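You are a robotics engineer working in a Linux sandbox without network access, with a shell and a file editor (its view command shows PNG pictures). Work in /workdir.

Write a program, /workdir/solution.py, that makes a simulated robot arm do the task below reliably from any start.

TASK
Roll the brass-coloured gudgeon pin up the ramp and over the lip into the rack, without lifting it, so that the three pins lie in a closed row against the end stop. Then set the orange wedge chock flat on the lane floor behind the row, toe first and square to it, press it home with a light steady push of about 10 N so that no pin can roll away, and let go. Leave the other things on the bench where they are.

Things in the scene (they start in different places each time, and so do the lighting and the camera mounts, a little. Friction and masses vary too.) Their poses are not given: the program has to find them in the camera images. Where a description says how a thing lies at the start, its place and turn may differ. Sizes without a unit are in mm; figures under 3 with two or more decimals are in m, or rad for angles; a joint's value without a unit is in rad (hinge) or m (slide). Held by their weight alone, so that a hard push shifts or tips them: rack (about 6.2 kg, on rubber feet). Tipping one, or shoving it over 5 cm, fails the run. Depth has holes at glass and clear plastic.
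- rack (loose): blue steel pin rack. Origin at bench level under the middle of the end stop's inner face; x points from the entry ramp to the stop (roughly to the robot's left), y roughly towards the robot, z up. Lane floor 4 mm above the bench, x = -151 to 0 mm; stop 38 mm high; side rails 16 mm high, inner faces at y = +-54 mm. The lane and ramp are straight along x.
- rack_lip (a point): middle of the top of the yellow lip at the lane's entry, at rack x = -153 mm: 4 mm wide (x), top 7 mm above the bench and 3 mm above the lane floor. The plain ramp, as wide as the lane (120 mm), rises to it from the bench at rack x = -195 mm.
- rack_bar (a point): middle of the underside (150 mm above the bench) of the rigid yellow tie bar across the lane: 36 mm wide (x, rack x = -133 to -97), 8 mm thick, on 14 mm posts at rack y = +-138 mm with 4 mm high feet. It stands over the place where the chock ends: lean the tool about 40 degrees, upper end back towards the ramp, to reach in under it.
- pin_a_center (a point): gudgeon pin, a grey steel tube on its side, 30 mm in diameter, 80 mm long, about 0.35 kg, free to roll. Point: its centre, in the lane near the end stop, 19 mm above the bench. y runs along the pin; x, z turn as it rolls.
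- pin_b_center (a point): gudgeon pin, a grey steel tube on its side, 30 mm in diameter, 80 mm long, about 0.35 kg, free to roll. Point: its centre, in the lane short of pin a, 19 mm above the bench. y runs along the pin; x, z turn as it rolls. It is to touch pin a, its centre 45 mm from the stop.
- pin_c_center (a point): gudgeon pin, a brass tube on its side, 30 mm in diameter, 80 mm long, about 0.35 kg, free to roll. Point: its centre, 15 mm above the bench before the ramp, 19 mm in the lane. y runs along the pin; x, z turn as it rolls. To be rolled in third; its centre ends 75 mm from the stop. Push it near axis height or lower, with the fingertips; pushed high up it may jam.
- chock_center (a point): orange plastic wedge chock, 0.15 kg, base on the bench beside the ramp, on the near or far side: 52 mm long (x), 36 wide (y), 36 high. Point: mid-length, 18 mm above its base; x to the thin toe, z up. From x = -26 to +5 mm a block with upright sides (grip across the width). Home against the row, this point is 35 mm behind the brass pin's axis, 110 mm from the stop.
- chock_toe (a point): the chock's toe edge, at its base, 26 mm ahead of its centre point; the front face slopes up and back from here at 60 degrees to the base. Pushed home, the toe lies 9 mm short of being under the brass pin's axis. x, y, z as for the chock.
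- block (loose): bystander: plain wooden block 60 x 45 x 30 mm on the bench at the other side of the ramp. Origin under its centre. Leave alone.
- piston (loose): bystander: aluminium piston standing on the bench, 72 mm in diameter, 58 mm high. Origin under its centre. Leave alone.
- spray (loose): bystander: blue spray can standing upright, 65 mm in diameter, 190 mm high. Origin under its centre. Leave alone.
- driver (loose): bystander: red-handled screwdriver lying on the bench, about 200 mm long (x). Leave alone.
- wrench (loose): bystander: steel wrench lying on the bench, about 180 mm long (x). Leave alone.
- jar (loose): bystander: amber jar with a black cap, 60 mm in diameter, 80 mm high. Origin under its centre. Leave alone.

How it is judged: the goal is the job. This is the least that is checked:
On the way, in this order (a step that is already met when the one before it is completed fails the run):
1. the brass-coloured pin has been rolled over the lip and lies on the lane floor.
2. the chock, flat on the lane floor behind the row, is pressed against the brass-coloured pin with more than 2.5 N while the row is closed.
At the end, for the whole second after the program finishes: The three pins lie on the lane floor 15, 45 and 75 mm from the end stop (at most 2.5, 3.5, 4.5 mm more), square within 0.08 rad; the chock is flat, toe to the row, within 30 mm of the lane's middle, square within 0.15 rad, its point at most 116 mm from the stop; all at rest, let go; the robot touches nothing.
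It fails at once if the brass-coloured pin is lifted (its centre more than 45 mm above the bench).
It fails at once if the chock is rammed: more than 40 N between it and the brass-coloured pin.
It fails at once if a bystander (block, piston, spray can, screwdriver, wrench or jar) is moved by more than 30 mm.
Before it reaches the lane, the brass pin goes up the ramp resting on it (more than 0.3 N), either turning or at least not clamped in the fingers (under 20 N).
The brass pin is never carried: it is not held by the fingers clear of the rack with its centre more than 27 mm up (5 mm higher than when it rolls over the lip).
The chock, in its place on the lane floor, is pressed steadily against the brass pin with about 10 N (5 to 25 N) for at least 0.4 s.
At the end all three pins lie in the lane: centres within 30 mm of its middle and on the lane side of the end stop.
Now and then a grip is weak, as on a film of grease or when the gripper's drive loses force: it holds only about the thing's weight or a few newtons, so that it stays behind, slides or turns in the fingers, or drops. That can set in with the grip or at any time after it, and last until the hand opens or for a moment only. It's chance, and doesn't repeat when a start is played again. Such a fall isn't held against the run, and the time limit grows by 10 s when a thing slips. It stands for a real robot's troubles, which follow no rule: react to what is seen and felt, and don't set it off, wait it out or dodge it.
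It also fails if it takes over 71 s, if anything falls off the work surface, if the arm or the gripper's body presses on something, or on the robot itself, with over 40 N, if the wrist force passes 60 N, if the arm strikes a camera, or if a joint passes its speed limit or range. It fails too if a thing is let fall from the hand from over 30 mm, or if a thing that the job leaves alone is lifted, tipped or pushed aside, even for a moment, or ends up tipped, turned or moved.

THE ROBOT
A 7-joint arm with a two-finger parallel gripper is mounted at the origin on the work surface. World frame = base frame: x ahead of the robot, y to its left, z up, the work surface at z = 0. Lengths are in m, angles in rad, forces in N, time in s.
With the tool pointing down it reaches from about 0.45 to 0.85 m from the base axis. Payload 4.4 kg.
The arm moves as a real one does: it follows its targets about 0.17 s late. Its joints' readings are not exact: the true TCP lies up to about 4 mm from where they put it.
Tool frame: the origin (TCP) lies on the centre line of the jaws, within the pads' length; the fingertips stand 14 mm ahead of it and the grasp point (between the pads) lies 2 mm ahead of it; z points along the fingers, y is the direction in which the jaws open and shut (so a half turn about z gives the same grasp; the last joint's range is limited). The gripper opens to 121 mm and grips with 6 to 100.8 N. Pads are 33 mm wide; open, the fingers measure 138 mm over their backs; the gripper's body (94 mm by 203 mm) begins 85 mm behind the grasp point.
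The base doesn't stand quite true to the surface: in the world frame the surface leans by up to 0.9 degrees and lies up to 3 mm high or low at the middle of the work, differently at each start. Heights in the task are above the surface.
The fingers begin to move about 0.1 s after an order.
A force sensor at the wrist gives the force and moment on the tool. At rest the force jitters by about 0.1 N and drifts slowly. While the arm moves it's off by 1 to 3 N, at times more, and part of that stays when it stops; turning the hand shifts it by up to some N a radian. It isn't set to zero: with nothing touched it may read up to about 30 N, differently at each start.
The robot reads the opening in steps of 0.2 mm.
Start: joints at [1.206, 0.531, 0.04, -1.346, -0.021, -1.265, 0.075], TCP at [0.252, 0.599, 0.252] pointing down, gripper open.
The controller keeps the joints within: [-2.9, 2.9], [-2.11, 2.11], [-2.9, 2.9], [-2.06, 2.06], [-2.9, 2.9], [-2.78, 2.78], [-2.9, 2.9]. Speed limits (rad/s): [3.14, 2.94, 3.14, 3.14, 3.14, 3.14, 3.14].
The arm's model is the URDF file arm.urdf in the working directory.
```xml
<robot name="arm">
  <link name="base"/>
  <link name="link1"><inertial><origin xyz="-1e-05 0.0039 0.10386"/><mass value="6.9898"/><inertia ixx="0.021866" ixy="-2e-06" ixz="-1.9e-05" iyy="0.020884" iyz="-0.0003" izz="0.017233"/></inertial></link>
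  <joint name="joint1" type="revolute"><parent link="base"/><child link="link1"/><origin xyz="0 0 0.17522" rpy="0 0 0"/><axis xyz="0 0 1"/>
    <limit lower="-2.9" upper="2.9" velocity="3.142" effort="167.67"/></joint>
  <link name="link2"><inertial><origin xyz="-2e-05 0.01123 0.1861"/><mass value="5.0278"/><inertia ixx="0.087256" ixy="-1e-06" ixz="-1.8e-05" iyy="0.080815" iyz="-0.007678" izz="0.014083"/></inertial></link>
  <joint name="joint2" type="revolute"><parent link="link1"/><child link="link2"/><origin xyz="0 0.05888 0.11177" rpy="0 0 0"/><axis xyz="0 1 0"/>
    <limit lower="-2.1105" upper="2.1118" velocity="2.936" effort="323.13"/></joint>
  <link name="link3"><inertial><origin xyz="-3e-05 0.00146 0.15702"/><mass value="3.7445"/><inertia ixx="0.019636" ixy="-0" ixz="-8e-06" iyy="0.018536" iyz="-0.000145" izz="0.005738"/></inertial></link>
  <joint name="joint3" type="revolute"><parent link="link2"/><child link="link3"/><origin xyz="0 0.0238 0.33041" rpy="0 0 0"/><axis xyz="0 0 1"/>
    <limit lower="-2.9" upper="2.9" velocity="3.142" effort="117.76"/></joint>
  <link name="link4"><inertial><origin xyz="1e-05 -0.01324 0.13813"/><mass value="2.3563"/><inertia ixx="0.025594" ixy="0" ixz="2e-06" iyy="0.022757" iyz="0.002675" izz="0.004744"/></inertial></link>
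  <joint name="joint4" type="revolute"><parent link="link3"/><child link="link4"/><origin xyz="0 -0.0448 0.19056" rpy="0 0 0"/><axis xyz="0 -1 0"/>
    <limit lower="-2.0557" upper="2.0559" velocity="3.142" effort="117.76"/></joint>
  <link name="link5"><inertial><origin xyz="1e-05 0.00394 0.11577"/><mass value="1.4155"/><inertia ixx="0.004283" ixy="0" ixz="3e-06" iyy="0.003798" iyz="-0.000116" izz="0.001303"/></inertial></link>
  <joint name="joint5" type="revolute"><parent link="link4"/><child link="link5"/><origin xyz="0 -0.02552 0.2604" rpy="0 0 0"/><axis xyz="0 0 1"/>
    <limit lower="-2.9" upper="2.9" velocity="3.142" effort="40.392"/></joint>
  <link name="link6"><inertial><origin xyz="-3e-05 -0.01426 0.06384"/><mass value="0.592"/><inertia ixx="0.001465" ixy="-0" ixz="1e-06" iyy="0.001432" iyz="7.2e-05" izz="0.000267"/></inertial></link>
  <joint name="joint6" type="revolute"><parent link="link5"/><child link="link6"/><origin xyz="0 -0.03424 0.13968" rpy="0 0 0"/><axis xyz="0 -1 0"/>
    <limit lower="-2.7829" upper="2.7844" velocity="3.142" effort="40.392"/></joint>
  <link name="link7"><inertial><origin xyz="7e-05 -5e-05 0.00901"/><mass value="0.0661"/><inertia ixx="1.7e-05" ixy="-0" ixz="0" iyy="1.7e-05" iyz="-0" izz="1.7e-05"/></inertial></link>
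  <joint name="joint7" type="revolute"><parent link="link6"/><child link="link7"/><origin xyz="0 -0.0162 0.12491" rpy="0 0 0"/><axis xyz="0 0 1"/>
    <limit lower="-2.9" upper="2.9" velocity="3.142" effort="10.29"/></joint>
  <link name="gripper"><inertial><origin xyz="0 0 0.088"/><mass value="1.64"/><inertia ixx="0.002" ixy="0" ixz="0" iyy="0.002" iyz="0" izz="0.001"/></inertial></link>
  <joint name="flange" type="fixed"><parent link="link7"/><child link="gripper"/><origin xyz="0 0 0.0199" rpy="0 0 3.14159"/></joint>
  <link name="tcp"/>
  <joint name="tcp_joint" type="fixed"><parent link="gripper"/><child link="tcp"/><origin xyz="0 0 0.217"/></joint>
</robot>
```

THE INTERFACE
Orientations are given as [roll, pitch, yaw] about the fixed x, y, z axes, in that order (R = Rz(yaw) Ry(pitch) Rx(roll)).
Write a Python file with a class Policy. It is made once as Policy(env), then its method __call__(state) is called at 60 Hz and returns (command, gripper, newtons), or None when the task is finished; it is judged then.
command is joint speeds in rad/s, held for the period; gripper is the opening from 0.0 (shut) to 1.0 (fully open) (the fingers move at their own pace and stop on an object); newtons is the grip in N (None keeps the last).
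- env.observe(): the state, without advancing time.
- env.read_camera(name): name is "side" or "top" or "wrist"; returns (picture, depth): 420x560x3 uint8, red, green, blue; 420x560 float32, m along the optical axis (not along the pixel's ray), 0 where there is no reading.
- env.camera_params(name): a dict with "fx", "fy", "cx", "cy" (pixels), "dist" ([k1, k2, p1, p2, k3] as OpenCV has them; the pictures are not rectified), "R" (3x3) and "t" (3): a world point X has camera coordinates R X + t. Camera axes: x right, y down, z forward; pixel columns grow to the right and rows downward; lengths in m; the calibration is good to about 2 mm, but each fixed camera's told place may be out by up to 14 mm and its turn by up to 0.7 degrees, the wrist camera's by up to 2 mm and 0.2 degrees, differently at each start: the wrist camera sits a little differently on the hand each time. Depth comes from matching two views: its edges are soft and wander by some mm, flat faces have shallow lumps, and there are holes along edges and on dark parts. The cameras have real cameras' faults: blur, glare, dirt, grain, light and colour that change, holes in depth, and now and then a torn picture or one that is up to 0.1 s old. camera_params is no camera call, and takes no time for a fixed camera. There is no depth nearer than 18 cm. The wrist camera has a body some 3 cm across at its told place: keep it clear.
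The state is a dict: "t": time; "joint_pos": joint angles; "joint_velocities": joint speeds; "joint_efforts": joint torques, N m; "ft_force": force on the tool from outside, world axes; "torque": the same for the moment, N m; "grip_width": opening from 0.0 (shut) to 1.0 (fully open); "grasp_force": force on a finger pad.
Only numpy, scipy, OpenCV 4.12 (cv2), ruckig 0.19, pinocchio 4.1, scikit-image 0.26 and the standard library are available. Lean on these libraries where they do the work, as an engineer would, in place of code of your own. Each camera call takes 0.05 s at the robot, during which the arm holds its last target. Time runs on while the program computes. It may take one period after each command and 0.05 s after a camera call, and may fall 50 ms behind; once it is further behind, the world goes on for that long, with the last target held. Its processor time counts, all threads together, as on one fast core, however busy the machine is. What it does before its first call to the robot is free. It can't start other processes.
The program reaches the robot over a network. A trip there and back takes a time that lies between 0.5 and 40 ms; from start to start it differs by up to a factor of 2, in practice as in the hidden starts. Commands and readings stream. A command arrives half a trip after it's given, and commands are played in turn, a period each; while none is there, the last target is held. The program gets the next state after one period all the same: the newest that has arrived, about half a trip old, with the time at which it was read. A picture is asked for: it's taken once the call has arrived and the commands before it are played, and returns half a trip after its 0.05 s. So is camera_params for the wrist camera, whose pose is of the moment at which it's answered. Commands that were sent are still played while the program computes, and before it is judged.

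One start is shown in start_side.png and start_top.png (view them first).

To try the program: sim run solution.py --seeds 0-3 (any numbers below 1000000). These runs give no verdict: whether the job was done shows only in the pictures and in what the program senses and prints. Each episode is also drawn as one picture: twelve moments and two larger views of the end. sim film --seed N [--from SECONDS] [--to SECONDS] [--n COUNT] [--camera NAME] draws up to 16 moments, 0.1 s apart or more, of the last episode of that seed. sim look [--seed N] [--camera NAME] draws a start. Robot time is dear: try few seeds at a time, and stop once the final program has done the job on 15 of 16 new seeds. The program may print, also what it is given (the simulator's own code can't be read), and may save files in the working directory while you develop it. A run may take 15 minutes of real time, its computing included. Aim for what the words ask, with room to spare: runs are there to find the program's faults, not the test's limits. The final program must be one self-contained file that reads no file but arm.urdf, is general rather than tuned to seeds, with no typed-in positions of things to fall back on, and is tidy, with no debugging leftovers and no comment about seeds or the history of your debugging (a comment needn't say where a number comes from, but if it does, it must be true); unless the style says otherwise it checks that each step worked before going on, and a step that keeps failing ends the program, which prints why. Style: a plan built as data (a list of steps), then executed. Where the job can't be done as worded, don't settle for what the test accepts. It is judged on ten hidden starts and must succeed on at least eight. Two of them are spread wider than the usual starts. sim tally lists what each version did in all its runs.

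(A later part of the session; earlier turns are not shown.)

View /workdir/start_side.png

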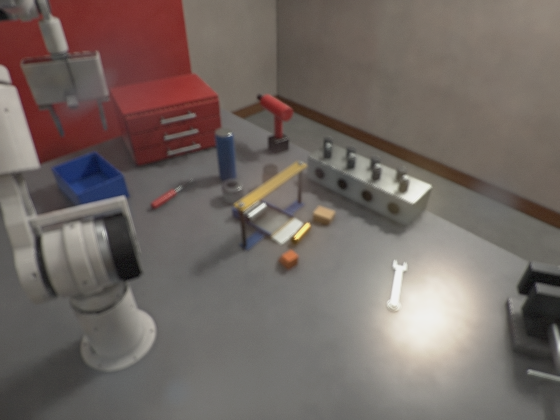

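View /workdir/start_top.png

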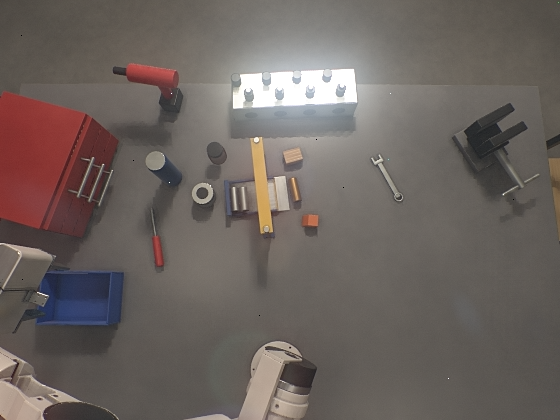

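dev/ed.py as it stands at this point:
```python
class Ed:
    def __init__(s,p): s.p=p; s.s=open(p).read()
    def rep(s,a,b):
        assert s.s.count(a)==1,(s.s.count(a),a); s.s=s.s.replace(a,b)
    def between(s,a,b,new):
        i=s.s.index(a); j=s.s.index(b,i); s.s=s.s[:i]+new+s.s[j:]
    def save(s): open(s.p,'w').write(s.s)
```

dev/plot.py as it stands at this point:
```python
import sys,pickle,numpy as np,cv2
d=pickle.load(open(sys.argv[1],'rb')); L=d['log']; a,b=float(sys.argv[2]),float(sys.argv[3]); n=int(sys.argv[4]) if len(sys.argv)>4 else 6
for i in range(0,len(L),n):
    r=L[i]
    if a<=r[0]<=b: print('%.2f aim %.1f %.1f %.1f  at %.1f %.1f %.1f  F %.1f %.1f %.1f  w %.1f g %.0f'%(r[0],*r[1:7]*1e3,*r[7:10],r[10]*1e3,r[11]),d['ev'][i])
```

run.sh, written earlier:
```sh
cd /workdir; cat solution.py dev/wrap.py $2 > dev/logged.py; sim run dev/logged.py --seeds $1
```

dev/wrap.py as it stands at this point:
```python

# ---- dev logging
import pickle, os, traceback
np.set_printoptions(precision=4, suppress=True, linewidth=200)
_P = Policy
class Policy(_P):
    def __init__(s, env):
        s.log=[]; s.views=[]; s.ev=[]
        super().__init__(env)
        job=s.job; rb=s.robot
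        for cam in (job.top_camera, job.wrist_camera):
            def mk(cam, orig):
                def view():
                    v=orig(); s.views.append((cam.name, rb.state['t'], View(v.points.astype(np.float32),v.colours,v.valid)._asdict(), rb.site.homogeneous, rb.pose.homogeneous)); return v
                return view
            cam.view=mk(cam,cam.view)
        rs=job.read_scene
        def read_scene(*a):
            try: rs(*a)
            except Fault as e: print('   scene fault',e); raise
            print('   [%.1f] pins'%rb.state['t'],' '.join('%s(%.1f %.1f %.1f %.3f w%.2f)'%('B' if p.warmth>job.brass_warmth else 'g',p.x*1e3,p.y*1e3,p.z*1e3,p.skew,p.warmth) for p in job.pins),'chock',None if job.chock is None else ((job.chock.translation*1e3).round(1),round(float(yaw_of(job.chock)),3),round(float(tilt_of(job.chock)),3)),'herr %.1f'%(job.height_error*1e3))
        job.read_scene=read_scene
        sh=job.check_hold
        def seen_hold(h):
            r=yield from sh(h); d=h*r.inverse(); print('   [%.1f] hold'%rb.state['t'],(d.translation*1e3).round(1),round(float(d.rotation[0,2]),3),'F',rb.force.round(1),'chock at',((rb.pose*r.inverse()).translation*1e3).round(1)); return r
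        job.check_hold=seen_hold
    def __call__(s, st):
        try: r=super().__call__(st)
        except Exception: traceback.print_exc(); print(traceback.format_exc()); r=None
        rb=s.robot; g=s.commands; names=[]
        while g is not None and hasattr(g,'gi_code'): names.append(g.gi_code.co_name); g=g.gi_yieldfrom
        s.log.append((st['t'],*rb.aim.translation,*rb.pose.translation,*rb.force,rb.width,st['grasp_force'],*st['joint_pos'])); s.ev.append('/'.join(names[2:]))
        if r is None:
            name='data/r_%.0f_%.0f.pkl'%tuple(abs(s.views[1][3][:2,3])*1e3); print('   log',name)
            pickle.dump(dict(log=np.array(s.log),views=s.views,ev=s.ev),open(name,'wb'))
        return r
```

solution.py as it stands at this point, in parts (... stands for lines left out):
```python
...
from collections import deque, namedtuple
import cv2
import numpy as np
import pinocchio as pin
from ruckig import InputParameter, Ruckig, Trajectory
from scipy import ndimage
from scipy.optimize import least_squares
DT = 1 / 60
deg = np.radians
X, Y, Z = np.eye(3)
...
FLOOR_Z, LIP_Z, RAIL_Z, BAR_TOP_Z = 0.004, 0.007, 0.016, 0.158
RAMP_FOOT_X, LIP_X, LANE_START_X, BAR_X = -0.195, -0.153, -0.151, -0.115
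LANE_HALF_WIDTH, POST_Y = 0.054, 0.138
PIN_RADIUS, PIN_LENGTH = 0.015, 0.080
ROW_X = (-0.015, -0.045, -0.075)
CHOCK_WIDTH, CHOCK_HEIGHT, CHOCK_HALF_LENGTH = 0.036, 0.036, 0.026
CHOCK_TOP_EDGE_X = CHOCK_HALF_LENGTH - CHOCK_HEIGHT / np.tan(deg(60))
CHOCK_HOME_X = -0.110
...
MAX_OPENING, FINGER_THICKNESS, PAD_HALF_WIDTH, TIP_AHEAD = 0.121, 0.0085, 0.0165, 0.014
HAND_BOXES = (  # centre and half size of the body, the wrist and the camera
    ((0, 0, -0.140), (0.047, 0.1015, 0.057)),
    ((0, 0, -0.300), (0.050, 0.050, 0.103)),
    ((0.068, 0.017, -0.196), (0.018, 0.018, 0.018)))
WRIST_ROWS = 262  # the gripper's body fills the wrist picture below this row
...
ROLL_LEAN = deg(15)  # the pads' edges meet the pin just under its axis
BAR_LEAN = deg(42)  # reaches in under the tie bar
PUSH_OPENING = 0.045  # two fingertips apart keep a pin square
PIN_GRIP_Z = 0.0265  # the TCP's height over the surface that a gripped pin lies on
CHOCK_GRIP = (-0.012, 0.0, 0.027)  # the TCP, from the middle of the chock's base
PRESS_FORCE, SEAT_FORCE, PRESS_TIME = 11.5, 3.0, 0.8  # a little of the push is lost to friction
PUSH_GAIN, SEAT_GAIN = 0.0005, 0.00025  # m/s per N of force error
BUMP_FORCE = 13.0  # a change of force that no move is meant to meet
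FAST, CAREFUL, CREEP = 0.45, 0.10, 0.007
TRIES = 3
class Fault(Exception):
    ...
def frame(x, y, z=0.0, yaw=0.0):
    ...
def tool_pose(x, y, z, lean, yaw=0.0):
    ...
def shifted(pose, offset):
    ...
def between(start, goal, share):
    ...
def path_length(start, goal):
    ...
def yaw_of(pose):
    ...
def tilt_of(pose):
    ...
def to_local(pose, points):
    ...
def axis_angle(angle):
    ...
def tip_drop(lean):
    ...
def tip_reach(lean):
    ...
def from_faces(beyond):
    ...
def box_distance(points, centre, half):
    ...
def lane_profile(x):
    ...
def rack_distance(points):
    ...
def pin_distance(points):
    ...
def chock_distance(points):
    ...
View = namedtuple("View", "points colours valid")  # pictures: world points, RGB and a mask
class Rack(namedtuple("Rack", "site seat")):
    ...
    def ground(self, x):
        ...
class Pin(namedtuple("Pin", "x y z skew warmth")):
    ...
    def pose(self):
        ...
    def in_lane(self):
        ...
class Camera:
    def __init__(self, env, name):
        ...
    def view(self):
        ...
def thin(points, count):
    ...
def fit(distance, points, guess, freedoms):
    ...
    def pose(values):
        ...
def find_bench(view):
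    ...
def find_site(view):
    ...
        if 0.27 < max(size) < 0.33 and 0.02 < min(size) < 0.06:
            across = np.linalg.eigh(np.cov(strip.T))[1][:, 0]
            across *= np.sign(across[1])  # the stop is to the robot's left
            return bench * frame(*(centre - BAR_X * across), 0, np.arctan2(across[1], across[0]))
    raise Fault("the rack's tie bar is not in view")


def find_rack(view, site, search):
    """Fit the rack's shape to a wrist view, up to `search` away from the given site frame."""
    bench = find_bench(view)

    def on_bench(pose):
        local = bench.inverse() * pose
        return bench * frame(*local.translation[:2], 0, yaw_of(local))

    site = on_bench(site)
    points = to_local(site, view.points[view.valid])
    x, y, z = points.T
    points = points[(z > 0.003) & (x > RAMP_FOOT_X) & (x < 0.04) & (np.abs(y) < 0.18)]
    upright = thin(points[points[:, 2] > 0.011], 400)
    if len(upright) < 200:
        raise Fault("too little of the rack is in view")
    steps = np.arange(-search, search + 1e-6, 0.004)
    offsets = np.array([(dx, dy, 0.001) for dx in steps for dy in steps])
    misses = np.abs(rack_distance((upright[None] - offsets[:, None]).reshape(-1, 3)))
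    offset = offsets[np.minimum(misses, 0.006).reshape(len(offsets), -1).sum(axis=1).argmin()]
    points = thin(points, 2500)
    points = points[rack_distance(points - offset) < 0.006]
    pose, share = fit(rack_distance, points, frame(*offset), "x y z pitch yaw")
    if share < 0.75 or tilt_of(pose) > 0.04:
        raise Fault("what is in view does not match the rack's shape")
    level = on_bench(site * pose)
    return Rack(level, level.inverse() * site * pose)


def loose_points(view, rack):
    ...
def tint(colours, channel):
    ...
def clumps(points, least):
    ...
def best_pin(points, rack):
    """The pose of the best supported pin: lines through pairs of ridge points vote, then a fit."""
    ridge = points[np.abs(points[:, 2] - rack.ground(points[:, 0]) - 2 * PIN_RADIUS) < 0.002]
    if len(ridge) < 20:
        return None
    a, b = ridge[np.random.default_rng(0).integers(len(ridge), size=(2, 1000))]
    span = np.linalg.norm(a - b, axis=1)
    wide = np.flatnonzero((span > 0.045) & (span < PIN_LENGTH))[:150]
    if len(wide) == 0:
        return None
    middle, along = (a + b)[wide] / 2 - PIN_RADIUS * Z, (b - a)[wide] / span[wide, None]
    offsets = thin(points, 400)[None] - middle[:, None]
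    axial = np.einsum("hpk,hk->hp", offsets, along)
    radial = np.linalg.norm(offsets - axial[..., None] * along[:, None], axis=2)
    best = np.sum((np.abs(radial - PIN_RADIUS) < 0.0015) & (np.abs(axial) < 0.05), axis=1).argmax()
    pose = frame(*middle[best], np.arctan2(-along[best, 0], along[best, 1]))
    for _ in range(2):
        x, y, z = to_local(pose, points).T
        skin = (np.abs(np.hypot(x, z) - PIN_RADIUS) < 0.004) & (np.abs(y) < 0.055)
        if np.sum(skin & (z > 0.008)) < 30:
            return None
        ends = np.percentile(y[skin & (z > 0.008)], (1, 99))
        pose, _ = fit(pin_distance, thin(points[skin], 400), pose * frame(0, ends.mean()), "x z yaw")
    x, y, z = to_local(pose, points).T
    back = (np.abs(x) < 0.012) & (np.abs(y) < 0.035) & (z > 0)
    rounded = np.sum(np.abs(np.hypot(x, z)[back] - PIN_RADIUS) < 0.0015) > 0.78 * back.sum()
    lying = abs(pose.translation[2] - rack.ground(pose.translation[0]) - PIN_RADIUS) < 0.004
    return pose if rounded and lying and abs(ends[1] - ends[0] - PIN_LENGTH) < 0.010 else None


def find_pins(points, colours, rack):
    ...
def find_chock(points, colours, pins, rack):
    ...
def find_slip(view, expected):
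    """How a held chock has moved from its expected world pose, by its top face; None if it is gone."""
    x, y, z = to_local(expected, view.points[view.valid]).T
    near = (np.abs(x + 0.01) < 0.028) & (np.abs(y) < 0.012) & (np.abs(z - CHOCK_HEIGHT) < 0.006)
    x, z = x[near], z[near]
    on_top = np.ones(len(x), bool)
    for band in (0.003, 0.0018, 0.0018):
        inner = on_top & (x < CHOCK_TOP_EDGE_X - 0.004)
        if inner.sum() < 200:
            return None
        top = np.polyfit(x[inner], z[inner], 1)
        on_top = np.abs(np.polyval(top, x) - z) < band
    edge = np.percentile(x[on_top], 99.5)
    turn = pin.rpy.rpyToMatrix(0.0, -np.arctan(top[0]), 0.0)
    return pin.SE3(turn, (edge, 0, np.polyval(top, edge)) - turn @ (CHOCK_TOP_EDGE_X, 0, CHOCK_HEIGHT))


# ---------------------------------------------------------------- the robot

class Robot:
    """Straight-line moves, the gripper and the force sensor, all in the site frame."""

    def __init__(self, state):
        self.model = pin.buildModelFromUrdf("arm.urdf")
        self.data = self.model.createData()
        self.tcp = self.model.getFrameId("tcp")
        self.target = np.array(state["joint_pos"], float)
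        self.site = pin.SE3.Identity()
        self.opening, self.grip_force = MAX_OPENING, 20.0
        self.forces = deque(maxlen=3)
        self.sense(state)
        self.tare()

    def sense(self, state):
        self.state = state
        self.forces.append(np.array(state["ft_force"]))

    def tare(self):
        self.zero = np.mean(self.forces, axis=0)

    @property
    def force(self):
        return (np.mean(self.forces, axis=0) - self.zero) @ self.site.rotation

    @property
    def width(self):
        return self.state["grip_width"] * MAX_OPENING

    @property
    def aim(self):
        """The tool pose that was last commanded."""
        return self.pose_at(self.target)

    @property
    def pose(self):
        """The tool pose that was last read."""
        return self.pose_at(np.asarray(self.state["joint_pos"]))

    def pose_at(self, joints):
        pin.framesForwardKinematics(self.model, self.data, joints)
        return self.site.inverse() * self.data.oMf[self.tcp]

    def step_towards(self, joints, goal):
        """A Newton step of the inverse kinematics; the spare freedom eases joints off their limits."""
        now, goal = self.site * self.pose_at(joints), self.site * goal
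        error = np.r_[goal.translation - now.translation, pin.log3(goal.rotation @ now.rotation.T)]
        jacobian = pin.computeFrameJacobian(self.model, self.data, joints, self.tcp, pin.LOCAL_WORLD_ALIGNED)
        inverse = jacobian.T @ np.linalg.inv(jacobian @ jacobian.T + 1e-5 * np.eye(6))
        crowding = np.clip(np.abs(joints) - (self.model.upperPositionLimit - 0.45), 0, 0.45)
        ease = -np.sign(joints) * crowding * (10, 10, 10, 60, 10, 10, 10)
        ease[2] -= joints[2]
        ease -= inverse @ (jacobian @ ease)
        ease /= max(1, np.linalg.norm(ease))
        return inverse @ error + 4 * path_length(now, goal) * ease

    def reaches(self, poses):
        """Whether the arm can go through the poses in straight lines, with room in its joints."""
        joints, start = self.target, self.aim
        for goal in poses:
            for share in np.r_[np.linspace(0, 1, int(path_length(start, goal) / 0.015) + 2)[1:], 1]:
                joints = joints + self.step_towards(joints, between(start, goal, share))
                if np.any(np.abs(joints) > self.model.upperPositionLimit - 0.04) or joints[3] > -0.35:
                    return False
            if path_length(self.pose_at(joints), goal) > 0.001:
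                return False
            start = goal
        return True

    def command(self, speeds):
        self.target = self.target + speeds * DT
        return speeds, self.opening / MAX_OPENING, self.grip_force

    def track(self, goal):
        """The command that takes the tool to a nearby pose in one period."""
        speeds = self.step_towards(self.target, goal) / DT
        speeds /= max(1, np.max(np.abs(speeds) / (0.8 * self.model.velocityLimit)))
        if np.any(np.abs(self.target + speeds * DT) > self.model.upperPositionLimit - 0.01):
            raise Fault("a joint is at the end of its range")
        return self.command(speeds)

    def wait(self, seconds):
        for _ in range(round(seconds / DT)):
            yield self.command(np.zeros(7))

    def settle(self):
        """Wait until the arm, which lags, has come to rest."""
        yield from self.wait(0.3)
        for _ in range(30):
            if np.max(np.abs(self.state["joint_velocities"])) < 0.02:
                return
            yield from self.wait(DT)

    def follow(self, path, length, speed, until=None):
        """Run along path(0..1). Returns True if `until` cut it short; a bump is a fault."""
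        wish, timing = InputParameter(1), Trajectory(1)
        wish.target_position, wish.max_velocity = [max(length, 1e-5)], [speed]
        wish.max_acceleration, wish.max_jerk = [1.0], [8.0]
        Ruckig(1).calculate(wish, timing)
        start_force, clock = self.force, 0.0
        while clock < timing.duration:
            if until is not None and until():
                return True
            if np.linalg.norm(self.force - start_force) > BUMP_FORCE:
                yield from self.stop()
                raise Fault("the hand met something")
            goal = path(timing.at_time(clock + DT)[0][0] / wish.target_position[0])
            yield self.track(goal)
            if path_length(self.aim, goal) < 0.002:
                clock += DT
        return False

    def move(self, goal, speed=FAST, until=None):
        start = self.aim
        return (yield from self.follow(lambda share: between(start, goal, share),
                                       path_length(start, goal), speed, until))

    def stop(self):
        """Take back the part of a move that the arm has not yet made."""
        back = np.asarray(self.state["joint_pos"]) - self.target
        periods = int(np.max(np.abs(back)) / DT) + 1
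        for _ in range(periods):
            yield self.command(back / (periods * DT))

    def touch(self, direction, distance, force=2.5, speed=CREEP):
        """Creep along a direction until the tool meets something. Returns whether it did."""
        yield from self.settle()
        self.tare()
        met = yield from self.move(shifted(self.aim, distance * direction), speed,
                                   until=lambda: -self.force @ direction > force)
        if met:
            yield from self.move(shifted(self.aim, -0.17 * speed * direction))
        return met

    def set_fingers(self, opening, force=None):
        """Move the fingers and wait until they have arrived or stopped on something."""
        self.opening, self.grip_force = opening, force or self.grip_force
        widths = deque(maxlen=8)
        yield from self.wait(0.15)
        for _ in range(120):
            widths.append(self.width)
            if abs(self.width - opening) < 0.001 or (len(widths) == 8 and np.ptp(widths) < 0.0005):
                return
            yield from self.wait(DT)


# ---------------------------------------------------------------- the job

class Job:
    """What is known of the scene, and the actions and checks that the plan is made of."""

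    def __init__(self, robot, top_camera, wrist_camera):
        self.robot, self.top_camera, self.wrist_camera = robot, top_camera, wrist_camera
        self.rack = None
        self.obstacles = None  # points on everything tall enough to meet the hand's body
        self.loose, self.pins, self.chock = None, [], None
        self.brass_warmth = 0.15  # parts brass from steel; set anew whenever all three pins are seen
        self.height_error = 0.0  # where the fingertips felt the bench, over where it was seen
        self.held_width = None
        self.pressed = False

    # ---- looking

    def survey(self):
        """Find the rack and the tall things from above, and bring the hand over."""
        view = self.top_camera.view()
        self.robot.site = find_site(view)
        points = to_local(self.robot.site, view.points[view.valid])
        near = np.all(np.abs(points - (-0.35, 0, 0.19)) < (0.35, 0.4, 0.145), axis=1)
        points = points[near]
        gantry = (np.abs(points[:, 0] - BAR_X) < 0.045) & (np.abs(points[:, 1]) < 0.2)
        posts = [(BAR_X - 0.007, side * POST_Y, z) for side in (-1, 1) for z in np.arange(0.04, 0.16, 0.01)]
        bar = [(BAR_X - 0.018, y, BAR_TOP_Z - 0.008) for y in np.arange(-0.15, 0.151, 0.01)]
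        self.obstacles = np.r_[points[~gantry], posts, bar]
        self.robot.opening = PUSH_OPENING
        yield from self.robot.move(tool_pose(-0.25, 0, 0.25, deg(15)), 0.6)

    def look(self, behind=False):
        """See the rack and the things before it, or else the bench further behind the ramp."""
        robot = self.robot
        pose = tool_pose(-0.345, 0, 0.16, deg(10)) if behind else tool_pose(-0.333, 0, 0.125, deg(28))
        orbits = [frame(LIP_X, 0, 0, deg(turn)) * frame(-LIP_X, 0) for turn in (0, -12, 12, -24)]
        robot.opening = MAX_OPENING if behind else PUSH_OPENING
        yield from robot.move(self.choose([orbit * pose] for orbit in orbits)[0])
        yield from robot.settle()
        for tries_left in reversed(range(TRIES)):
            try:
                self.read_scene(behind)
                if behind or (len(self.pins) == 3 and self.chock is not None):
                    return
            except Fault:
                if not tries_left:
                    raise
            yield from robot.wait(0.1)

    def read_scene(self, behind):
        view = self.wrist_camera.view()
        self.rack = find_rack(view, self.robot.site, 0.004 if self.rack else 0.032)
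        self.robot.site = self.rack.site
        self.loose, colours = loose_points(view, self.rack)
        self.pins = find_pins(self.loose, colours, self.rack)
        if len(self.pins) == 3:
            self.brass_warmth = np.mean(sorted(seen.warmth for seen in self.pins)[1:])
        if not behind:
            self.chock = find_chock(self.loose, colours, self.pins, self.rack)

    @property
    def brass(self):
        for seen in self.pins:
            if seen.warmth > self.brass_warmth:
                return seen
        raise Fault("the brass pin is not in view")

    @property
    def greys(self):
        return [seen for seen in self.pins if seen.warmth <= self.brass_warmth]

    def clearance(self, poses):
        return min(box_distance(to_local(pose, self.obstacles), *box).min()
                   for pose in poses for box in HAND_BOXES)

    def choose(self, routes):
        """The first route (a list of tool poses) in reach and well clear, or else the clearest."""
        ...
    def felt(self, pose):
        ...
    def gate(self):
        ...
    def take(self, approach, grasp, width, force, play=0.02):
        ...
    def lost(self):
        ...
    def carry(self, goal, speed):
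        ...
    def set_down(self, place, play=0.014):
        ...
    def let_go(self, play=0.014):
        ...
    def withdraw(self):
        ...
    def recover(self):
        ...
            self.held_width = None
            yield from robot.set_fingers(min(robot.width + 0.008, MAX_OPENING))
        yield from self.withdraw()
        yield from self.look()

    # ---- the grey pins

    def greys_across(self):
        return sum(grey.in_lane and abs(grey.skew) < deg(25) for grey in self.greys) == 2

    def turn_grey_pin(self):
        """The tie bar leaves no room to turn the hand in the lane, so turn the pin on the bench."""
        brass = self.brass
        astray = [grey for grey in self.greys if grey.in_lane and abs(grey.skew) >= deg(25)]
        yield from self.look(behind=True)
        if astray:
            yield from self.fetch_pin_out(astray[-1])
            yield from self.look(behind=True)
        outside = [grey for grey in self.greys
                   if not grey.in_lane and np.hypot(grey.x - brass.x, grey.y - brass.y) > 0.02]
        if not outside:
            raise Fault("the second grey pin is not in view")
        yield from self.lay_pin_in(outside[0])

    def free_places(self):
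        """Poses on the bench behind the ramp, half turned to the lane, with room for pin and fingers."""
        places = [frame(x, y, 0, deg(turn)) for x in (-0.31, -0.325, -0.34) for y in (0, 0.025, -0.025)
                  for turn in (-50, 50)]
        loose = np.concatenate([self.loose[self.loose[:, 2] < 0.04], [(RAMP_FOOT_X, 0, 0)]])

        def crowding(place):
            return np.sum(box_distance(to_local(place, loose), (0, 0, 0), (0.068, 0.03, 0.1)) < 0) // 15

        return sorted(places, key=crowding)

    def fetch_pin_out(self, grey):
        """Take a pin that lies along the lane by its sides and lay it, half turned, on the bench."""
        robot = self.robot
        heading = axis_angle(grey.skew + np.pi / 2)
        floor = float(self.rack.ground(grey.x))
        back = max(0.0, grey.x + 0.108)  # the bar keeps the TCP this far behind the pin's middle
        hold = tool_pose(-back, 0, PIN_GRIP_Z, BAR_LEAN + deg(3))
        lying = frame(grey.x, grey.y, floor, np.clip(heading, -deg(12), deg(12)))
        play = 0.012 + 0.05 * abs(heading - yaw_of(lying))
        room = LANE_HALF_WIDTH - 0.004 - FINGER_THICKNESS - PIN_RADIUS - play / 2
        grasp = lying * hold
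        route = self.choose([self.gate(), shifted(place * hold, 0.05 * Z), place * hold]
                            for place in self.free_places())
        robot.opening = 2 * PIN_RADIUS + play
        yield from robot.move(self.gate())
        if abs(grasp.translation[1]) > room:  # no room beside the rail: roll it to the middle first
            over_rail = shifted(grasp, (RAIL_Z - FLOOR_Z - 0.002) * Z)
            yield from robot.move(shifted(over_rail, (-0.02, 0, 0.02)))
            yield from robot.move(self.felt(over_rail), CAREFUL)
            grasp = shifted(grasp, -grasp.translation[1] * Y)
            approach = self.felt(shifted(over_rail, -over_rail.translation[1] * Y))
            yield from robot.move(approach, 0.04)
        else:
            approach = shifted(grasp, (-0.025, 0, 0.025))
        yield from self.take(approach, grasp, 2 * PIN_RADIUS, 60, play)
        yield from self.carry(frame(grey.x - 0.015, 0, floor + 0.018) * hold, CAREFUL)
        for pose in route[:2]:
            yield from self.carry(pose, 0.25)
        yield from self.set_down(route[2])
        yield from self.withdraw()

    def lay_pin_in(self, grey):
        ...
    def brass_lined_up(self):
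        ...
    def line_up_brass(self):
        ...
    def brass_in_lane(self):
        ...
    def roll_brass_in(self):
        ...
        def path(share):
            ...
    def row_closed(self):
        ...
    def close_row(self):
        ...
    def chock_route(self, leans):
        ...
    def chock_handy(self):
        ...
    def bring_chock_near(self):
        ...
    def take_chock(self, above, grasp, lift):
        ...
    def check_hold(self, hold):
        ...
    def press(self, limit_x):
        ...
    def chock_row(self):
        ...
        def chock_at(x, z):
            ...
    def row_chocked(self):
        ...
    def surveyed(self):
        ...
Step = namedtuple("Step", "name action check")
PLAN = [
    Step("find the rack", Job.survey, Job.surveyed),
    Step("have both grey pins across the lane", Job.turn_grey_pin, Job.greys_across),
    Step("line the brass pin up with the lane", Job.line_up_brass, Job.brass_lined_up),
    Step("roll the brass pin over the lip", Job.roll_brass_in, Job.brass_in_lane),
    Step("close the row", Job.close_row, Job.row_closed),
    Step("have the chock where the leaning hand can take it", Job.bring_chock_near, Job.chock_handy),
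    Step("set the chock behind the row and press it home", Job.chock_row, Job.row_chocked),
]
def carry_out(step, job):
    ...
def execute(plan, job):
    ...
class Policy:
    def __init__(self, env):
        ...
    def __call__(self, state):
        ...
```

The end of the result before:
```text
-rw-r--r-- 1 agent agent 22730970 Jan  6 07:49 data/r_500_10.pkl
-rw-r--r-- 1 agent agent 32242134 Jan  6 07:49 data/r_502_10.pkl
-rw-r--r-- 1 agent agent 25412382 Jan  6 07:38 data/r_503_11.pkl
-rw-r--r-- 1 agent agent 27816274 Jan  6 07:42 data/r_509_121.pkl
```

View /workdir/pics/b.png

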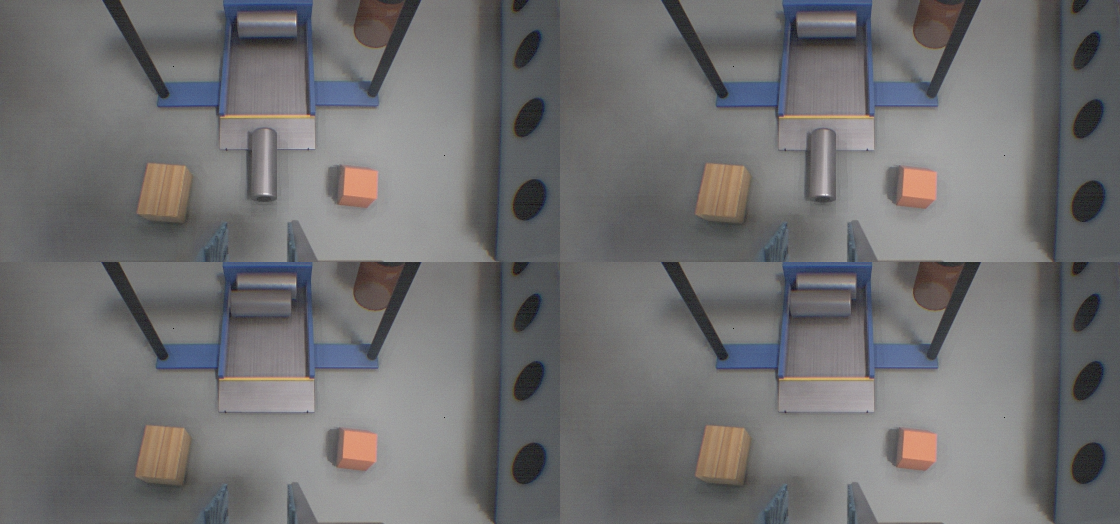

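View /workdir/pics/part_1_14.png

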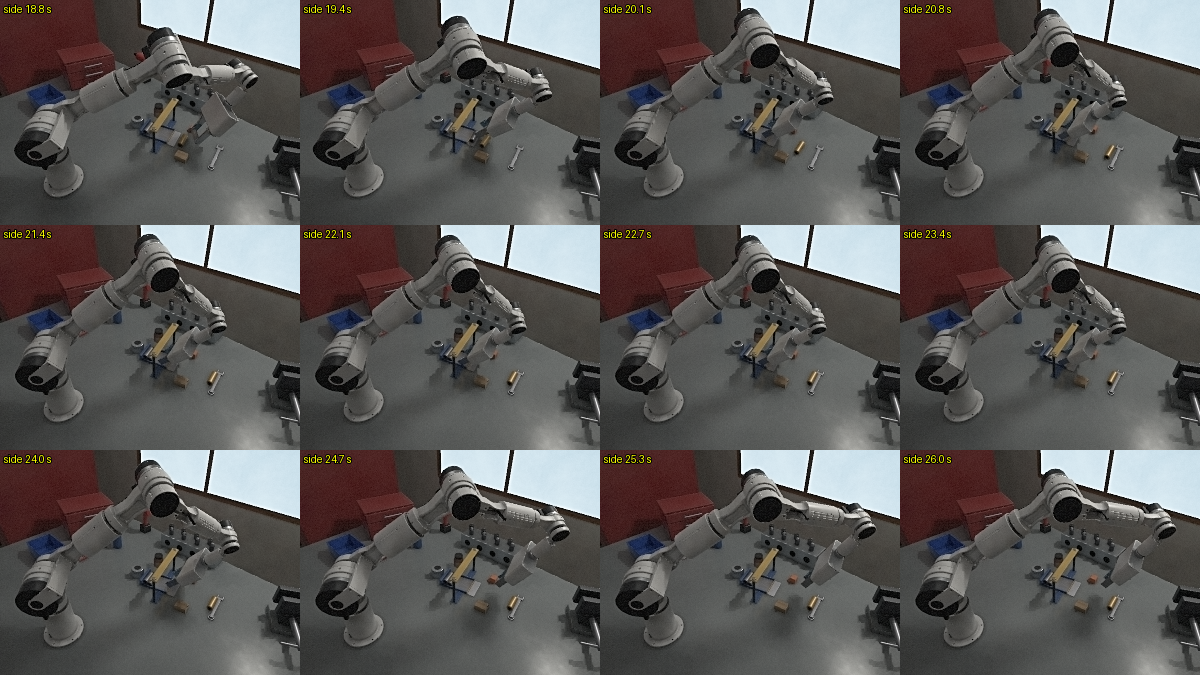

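```bash
cd /workdir; python - <<'E'
import sys; sys.path.insert(0,'dev')
from ed import Ed
e=Ed('solution.py')
e.between("def find_rack(","    points = to_local(site, view.points[view.valid])",'''def on_bench(bench, pose):
    """The pose brought level and down onto the bench."""
    local = bench.inverse() * pose
    return bench * frame(*local.translation[:2], 0, yaw_of(local))


def find_rack(view, site, search):
    """Fit the rack's shape to a wrist view, up to `search` away from the given site frame."""
    bench = find_bench(view)
    site = on_bench(bench, site)
''')
e.rep("level = on_bench(site * pose)","level = on_bench(bench, site * pose)")
e.rep("- 2 * PIN_RADIUS) < 0.002]","- 2 * PIN_RADIUS) < 0.003]")
e.rep('"x z yaw")','"x z roll yaw")')
e.between("    def look(self","    @property\n    def brass",'''    def go_to_view(self, pose, opening):
        """Go to a viewing pose, swung round the lip as far as reach and clearance call for."""
        orbits = [frame(LIP_X, 0, 0, deg(turn)) * frame(-LIP_X, 0) for turn in (0, -12, 12, -24)]
        self.robot.opening = opening
        yield from self.robot.move(self.choose([orbit * pose] for orbit in orbits)[0])
        yield from self.robot.settle()

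    def look(self):
        """See the rack, the pins and the chock, taking a new picture if one of them is missing."""
        yield from self.go_to_view(tool_pose(-0.333, 0, 0.125, deg(28)), PUSH_OPENING)
        for tries_left in reversed(range(TRIES)):
            try:
                self.read_scene()
                if len(self.pins) == 3 and self.chock is not None:
                    return
            except Fault:
                if not tries_left:
                    raise
            yield from self.robot.wait(0.1)
        if len(self.pins) < 3:
            yield from self.look_behind()

    def read_scene(self):
        view = self.wrist_camera.view()
        self.rack = find_rack(view, self.robot.site, 0.004 if self.rack else 0.032)
        self.robot.site = self.rack.site
        points, colours = loose_points(view, self.rack)
        self.pins = find_pins(points, colours, self.rack)
        self.chock = find_chock(points, colours, self.pins, self.rack)

    def look_behind(self):
        """See the bench behind the ramp and the pins on it. Returns the points of what lies there."""
        yield from self.go_to_view(tool_pose(-0.38, 0, 0.16, deg(10)), MAX_OPENING)
        in_lane = [seen for seen in self.pins if seen.in_lane]
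        for _ in range(TRIES):
            view = self.wrist_camera.view()
            rack = self.rack._replace(site=on_bench(find_bench(view), self.rack.site))
            points, colours = loose_points(view, rack)
            self.pins = in_lane + [seen for seen in find_pins(points, colours, rack) if not seen.in_lane]
            if len(self.pins) == 3:
                return points
            yield from self.robot.wait(0.1)
        raise Fault(f"{len(self.pins)} pins are in view, not 3")

''')
e.between("    @property\n    def brass","    def clearance",'''    @property
    def brass(self):
        """The yellowest of the three pins."""
        if len(self.pins) != 3:
            raise Fault(f"{len(self.pins)} pins are in view, not 3")
        return max(self.pins, key=lambda seen: seen.warmth)

    @property
    def greys(self):
        return [seen for seen in self.pins if seen is not self.brass]

''')
e.rep("        self.loose, self.pins, self.chock = None, [], None\n        self.brass_warmth = 0.15  # parts brass from steel; set anew whenever all three pins are seen\n","        self.pins, self.chock = [], None\n")
e.between("    def greys_across","        heading = axis_angle",'''    def greys_across(self):
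        return all(grey.in_lane and abs(grey.skew) < deg(25) for grey in self.greys)

    def turn_grey_pin(self):
        """The tie bar leaves no room to turn the hand in the lane, so turn the pin on the bench."""
        brass, grey = self.brass, self.greys[-1]
        if grey.in_lane or abs(grey.skew) > deg(60):
            clutter = yield from self.look_behind()
            yield from self.fetch_pin_out(grey, clutter)
            self.pins = self.pins[:1]
            yield from self.look_behind()
            grey = self.greys[-1]
            if np.hypot(grey.x - brass.x, grey.y - brass.y) < 0.02:
                raise Fault("the brass pin cannot be told from the grey one")
        yield from self.lay_pin_in(grey)

    @staticmethod
    def free_places(clutter):
        """Poses on the bench behind the ramp, half turned to the lane, the least crowded first."""
        places = [frame(x, y, 0, deg(turn)) for x in (-0.31, -0.325, -0.34) for y in (0, 0.025, -0.025)
                  for turn in (-50, 50)]

        def crowding(place):
            return np.sum(box_distance(to_local(place, clutter), (0, 0, 0), (0.068, 0.03, 0.04)) < 0) // 15

        return sorted(places, key=crowding)

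    def fetch_pin_out(self, grey, clutter):
        """Take a pin that lies along the lane by its sides and lay it, half turned, on the bench."""
        robot = self.robot
''')
e.rep("for place in self.free_places())","for place in self.free_places(clutter))")
e.rep("        floor = float(self.rack.ground(grey.x))\n","        floor = grey.z - PIN_RADIUS\n")
e.rep("        lying = frame(grey.x, grey.y, floor, np.clip(heading, -deg(12), deg(12)))\n","        swing = deg(12 if grey.in_lane else 30)\n        lying = frame(grey.x, grey.y, floor, np.clip(heading, -swing, swing))\n")
e.rep("if abs(grasp.translation[1]) > room:  # no room beside the rail: roll it to the middle first","if grey.in_lane and abs(grasp.translation[1]) > room:  # by a rail: roll it to the middle first")
e.rep("frame(grey.x - 0.015, 0, floor + 0.018) * hold, CAREFUL)","shifted(robot.aim, (-0.015, 0, 0.018)), CAREFUL)")
e.save()
e=Ed('dev/wrap.py'); e.rep("p.warmth>job.brass_warmth","p.warmth==max(q.warmth for q in job.pins)"); e.save()
E
. dev/t.sh; t 14 pinout 99; t 14 pinover 99
cat > dev/x.py <<'E'
_rc=Job.row_closed; _n=[0]
def rc(self):
    _n[0]+=1
    return _n[0]>1 and _rc(self)
PLAN[4]=PLAN[4]._replace(check=rc)
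E
bash dev/run.sh 6 dev/x.py | cut -c1-200; python dev/plot.py $(ls -t data/r_* | head -1) 17.5 23 9 | cut -c1-130
```

```text
seed 14: ran (67.98 s, 1.96 s of it while the program computed)
  peaks (forces smoothed over 0.04 s; joint_speed as a share of its limit): {'wrist_N': 22.2, 'joint_speed': 0.79}
       [3.6] pins g(-15.0 1.1 19.4 0.004 w-0.01) g(-96.7 13.3 20.3 1.498 w0.00) B(-223.5 4.9 15.0 0.005 w0.32) chock (array([-241.8, -104.7,    0. ]), -0.107, 0.0) herr 0.0
       INJECT pinout 9.1417
    12.9 s, trying to have both grey pins across the lane: it did not come to rest on anything
       [15.6] pins g(-15.2 1.5 19.4 0.015 w-0.01) B(-219.2 -3.7 17.3 -1.509 w0.01) chock (array([-241.8, -104.6,    0.1]), -0.112, 0.0) herr 0.0
       [15.9] pins g(-15.1 1.6 19.4 0.002 w-0.00) B(-219.0 -3.8 17.4 -1.510 w0.01) chock (array([-241.8, -104.5,    0. ]), -0.121, 0.0) herr 0.0
       [16.2] pins g(-15.1 1.5 19.3 0.005 w-0.00) B(-219.3 -3.5 17.4 -1.510 w0.01) chock (array([-242.1, -104.5,    0.1]), -0.123, 0.0) herr 0.0
       [36.7] pins B(-15.0 1.4 19.3 0.000 w0.02) g(-44.4 1.7 19.8 0.008 w0.01) chock (array([-241.9, -104.5,    0.1]), -0.119, 0.0) herr 0.0
       [37.0] pins B(-14.9 1.5 19.3 -0.008 w0.02) g(-44.5 1.7 19.9 0.000 w0.01) chock (array([-241.9, -104.5,    0.1]), -0.131, 0.0) herr 0.0
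       [37.2] pins B(-15.0 1.0 19.3 -0.004 w0.02) g(-44.6 1.7 19.8 0.000 w0.01) chock (array([-241.9, -104.5,   -0. ]), -0.121, 0.0) herr 0.0
       [43.3] pins B(-14.9 1.6 19.4 -0.001 w0.02) g(-44.4 1.7 19.8 -0.001 w0.01) chock (array([-241.8, -104.8,    0.1]), -0.125, 0.0) herr 0.0
       [43.6] pins B(-15.0 0.5 19.2 -0.003 w0.03) g(-44.3 2.0 19.9 -0.000 w0.01) chock (array([-242. , -104.5,    0.2]), -0.114, 0.0) herr 0.0
       [43.9] pins B(-15.3 0.4 19.3 -0.005 w0.03) g(-44.7 2.0 19.6 -0.002 w0.01) chock (array([-242. , -104.4,    0.2]), -0.116, 0.0) herr 0.0
       [56.9] pins g(-14.9 0.5 19.3 0.009 w0.02) g(-44.6 1.8 19.8 -0.007 w0.00) B(-216.8 0.3 15.0 -0.010 w0.24) chock (array([-241.8, -104.6,    0.1]), -0.121, 0.0) herr 0.2
    56.9 s, trying to roll the brass pin over the lip: the result does not look right
       [57.5] pins g(-15.0 0.9 19.3 -0.000 w0.02) g(-44.6 1.9 19.8 0.012 w0.00) B(-216.7 0.3 15.0 -0.007 w0.24) chock (array([-242. , -104.5,    0.1]), -0.125, 0.0) herr 0.2
    61.1 s, trying to roll the brass pin over the lip: the hand met something
       [62.8] pins g(-14.8 0.8 19.3 0.002 w0.02) g(-44.5 1.9 19.8 0.002 w0.00) B(-216.1 1.1 15.1 0.066 w0.24) chock (array([-242. , -104.3,    0. ]), -0.116, 0.0) herr 4.1
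    66.7 s, trying to roll the brass pin over the lip: the hand met something
    Gave up, could not roll the brass pin over the lip: the hand met something
       log data/r_502_10.pkl
seed 14: ran (69.03 s, 1.57 s of it while the program computed)
  peaks (forces smoothed over 0.04 s; joint_speed as a share of its limit): {'wrist_N': 15.52, 'joint_speed': 0.79}
       [3.6] pins g(-15.0 1.1 19.4 0.004 w-0.01) g(-96.7 13.3 20.3 1.498 w0.00) B(-223.5 4.9 15.0 0.005 w0.32) chock (array([-241.8, -104.7,    0. ]), -0.107, 0.0) herr 0.0
       INJECT pinover 19.1917
    22.3 s, trying to have both grey pins across the lane: it did not come to rest on anything
       [25.2] pins B(-14.9 2.2 19.3 0.008 w0.02) g(-44.5 6.4 19.8 0.009 w0.01) chock (array([-241.9, -104.6,    0.1]), -0.115, 0.0) herr 0.0
       [25.4] pins B(-14.8 1.1 19.3 0.002 w0.03) g(-44.4 5.9 19.9 0.003 w0.01) chock (array([-242. , -104.4,    0.1]), -0.114, 0.0) herr 0.0
       [25.7] pins B(-14.8 1.1 19.3 -0.001 w0.02) g(-44.4 6.0 19.8 0.007 w0.01) chock (array([-241.9, -104.3,    0.1]), -0.106, 0.0) herr 0.0
       [32.4] pins B(-14.8 0.9 19.3 -0.001 w0.03) g(-44.5 5.8 19.8 0.004 w0.00) chock (array([-241.8, -104. ,    0.1]), -0.097, 0.0) herr 0.0
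       [32.7] pins B(-15.1 1.5 19.2 -0.005 w0.02) g(-44.6 6.2 19.7 -0.008 w0.01) chock (array([-242.1, -104.5,    0.1]), -0.117, 0.0) herr 0.0
       [32.9] pins B(-15.1 0.8 19.2 -0.004 w0.02) g(-44.6 6.1 19.7 0.001 w0.01) chock (array([-242. , -104.7,    0.1]), -0.13, 0.0) herr 0.0
    42.8 s, trying to roll the brass pin over the lip: the hand met something
    43.0 s, trying to roll the brass pin over the lip: the hand met something
       [44.7] pins g(-15.0 0.6 19.2 -0.008 w0.02) g(-44.3 6.3 19.9 0.007 w0.00) B(-212.6 1.5 15.0 0.005 w0.24) chock (array([-232.4, -119.5,    0.1]), -1.053, 0.0) herr 2.0
       [52.0] pins g(-14.8 0.6 19.4 0.014 w0.02) g(-44.6 6.1 19.8 0.012 w0.02) B(-74.7 1.3 20.3 0.009 w0.28) chock (array([-232.6, -119.6,    0.1]), -1.062, 0.0) herr 0.4
       [55.6] hold [-1.1  0.  -1.6] 0.015 F [ 0.1 -0.2 -1.7] chock at [-233.8 -118.9   13. ]
       [57.6] hold [0.5 0.  0.1] -0.005 F [ 0.3 -0.3 -1.4] chock at [-230.3   -0.    14.5]
       [59.6] hold [0. 0. 0.] -0.003 F [ 0.  -0.2 -1.6] chock at [-118.1   -0.8   11.3]
       [65.0] hold [-0.5  0.  -0.1] 0.006 F [-10.8   0.1   3.4] chock at [-109.9   -0.4    5.7]
       [67.5] pins g(-15.3 0.9 19.3 0.001 w0.02) g(-45.0 5.8 19.5 0.010 w0.02) B(-74.3 1.8 20.4 0.004 w0.28) chock (array([-109.9,    2.9,    5.9]), -0.003, 0.011) herr 0.4
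    67.5 s, done: set the chock behind the row and press it home
       log data/r_502_10.pkl
seed 6: ran (38.88 s, 0.71 s of it while the program computed)
  peaks (forces smoothed over 0.04 s; joint_speed as a share of its limit): {'wrist_N': 11.05, 'joint_speed': 0.7}
  printed:
       [3.3] pins g(-14.8 1.9 19.2 -0.006 w0.01) g(-51.7 -2.3 19.8 0.195 w0.01) B(-234.2 9.6 15.0 0.065 w0.12) chock (array([-266.6,  106. ,    0. ]), -0.037, 0.0) herr 0.0
    3.3 s, done: find the rack
    3.3 s, done: have both grey pins across the lane
       [8.6] pins g(-14.9 2.5 19.2 -0.000 w0.01) g(-51.7 -2.2 19.7 0.188 w0.01) B(-233.9 0.9 15.0 -0.004 w0.15) chock (array([-266.4,  106.3,    0.1]), -0.029, 0.0) herr 0.0
    8.6 s, done: line the brass pin up with the lane
       [16.5] pins g(-15.2 2.1 19.2 0.002 w0.06) g(-44.7 -1.5 19.6 0.004 w0.04) B(-74.3 1.8 20.2 -0.003 w0.27) chock (array([-266.7,  106.5,   -0. ]), -0.038, 0.0) herr -0.6
    16.5 s, done: roll the brass pin over the lip
       [22.8] pins g(-15.2 2.6 19.1 0.006 w0.04) g(-44.9 -1.9 19.6 0.009 w0.03) B(-74.4 1.7 20.3 0.006 w0.27) chock (array([-266.6,  106.6,   -0.1]), -0.03, 0.0) herr -0.6
    22.8 s, done: close the row
    22.8 s, done: have the chock where the leaning hand can take it
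       [26.1] hold [2.6 0.  0.8] -0.016 F [ 0.1  0.  -1.4] chock at [-264.3  106.4   13.9]
       [27.3] hold [-0.7  0.  -0.1] 0.008 F [ 0.1 -0.1 -1.1] chock at [-230.6    0.2   13. ]
       [29.3] hold [ 0.1  0.  -0.1] 0.002 F [-0.1  0.  -1.4] chock at [-118.3   -0.2   10.1]
       [34.9] hold [-0.2  0.   0.1] -0.006 F [-10.6   1.    3.6] chock at [-109.5   -0.3    6.5]
       [37.4] pins g(-15.1 2.4 19.2 0.002 w0.04) g(-44.6 -1.8 19.7 0.005 w0.03) B(-74.2 1.4 20.3 0.004 w0.26) chock (array([-110.1,    1.4,    5.9]), 0.037, 0.007) herr -0.6
    37.4 s, done: set the chock behind the row and press it home
       log data/r_600_146.pkl
seed 6 drawn, picture: /workdir/pics/film_74_6.png
1 run
17.60 aim -198.9 0.0 84.2  at -202.2 0.1 85.8  F 0.7 -0.2 0.2  w 45.1 g 0 close_row/move/follow
17.75 aim -188.9 0.0 76.7  at -199.9 -0.4 84.7  F -0.8 -0.3 1.4  w 45.1 g 0 close_row/move/follow
17.90 aim -176.9 0.0 67.7  at -191.0 -0.6 78.6  F -0.7 -0.4 1.7  w 45.1 g 0 close_row/move/follow
18.05 aim -164.9 0.0 58.7  at -178.3 -0.4 69.7  F 0.4 -0.2 1.1  w 45.1 g 0 close_row/move/follow
18.20 aim -152.9 0.0 49.7  at -166.4 -0.2 60.5  F -0.5 -0.2 1.3  w 45.1 g 0 close_row/move/follow
18.35 aim -140.9 0.0 40.7  at -154.7 -0.2 51.5  F -0.4 0.4 1.0  w 45.1 g 0 close_row/move/follow
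18.50 aim -129.2 0.0 31.9  at -142.9 -0.2 42.5  F 0.1 -0.0 1.3  w 45.1 g 0 close_row/move/follow
18.65 aim -125.0 -0.0 28.8  at -131.7 0.0 33.8  F 0.3 -0.2 0.7  w 45.1 g 0 close_row/move/follow
18.80 aim -125.0 -0.0 28.8  at -126.2 0.3 29.6  F 0.6 -0.0 0.9  w 45.1 g 0 close_row/touch/settle/wait
18.95 aim -125.0 -0.0 28.8  at -125.9 -0.1 29.1  F -0.2 0.1 1.1  w 45.1 g 0 close_row/touch/settle/wait
19.10 aim -123.7 0.0 28.8  at -125.6 -0.2 29.1  F -0.0 -0.1 0.1  w 45.1 g 0 close_row/touch/move/follow
19.25 aim -121.6 0.0 28.8  at -124.6 -0.0 28.8  F 0.1 -0.1 -0.2  w 45.1 g 0 close_row/touch/move/follow
19.40 aim -119.5 0.0 28.8  at -122.3 0.1 28.6  F 0.0 -0.2 -0.1  w 45.1 g 0 close_row/touch/move/follow
19.55 aim -117.4 0.0 28.8  at -120.0 -0.1 28.9  F 0.1 -0.1 -0.1  w 45.1 g 0 close_row/touch/move/follow
19.70 aim -115.3 0.0 28.8  at -117.9 -0.1 29.1  F 0.1 -0.2 0.3  w 45.1 g 0 close_row/touch/move/follow
19.85 aim -113.2 0.0 28.8  at -115.8 -0.1 29.1  F 0.1 -0.2 0.0  w 45.1 g 0 close_row/touch/move/follow
20.00 aim -111.1 0.0 28.8  at -113.7 -0.1 29.1  F 0.3 -0.2 0.3  w 45.1 g 0 close_row/touch/move/follow
20.15 aim -109.0 0.0 28.8  at -111.6 -0.1 29.1  F 0.3 -0.2 0.1  w 45.1 g 0 close_row/touch/move/follow
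20.30 aim -106.9 0.0 28.8  at -109.5 -0.1 29.1  F -0.0 -0.2 0.1  w 45.1 g 0 close_row/touch/move/follow
20.45 aim -104.8 0.0 28.8  at -107.4 -0.1 29.1  F 0.3 -0.2 0.1  w 45.1 g 0 close_row/touch/move/follow
20.60 aim -104.6 -0.0 28.8  at -105.9 -0.2 29.0  F -2.1 0.0 0.8  w 45.1 g 1 close_row/settle/wait
20.75 aim -104.6 -0.0 28.8  at -105.5 -0.3 29.1  F -2.8 0.1 0.7  w 45.1 g 1 close_row/settle/wait
20.90 aim -105.2 0.0 29.3  at -105.3 -0.2 29.1  F -3.3 -0.0 0.7  w 45.1 g 1 close_row/withdraw/move/follow
21.05 aim -115.4 0.0 39.5  at -105.2 -0.2 29.5  F -3.8 -0.2 0.6  w 45.1 g 4 close_row/withdraw/move/follow
21.20 aim -135.4 0.0 59.5  at -110.4 0.4 38.8  F 1.6 0.2 -1.3  w 45.1 g 0 close_row/withdraw/move/follow
21.35 aim -148.3 0.0 72.4  at -130.3 -0.5 56.9  F 0.5 -0.3 -0.0  w 45.1 g 0 close_row/withdraw/move/follow
21.50 aim -149.7 0.0 73.8  at -145.8 -0.9 70.7  F -0.6 -0.5 1.1  w 45.1 g 0 look/go_to_view/move/follow
21.65 aim -157.3 0.0 75.9  at -149.3 -0.2 73.8  F 0.2 -0.3 -0.1  w 45.1 g 0 look/go_to_view/move/follow
21.80 aim -185.6 0.0 83.8  at -155.7 0.3 75.6  F 1.9 -0.3 -0.3  w 45.1 g 0 look/go_to_view/move/follow
21.95 aim -234.1 0.0 97.4  at -181.4 0.0 82.8  F 3.2 -0.3 -0.2  w 45.1 g 0 look/go_to_view/move/follow
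22.10 aim -285.9 0.0 111.8  at -226.8 -0.5 95.6  F 0.8 0.0 -0.5  w 45.1 g 0 look/go_to_view/move/follow
22.25 aim -319.9 0.0 121.3  at -277.7 -0.7 109.9  F -0.3 -0.1 -0.1  w 45.1 g 0 look/go_to_view/move/follow
22.40 aim -332.5 0.0 124.9  at -315.0 -0.4 121.1  F -1.3 -0.2 -0.3  w 45.1 g 0 look/go_to_view/move/follow
22.55 aim -333.0 0.0 125.0  at -330.4 -0.1 125.2  F -0.2 -0.1 -0.1  w 45.1 g 0 look/go_to_view/settle/wait
22.70 aim -333.0 0.0 125.0  at -332.2 0.1 125.3  F 0.5 -0.1 -1.0  w 45.1 g 0 look/go_to_view/settle/wait
```

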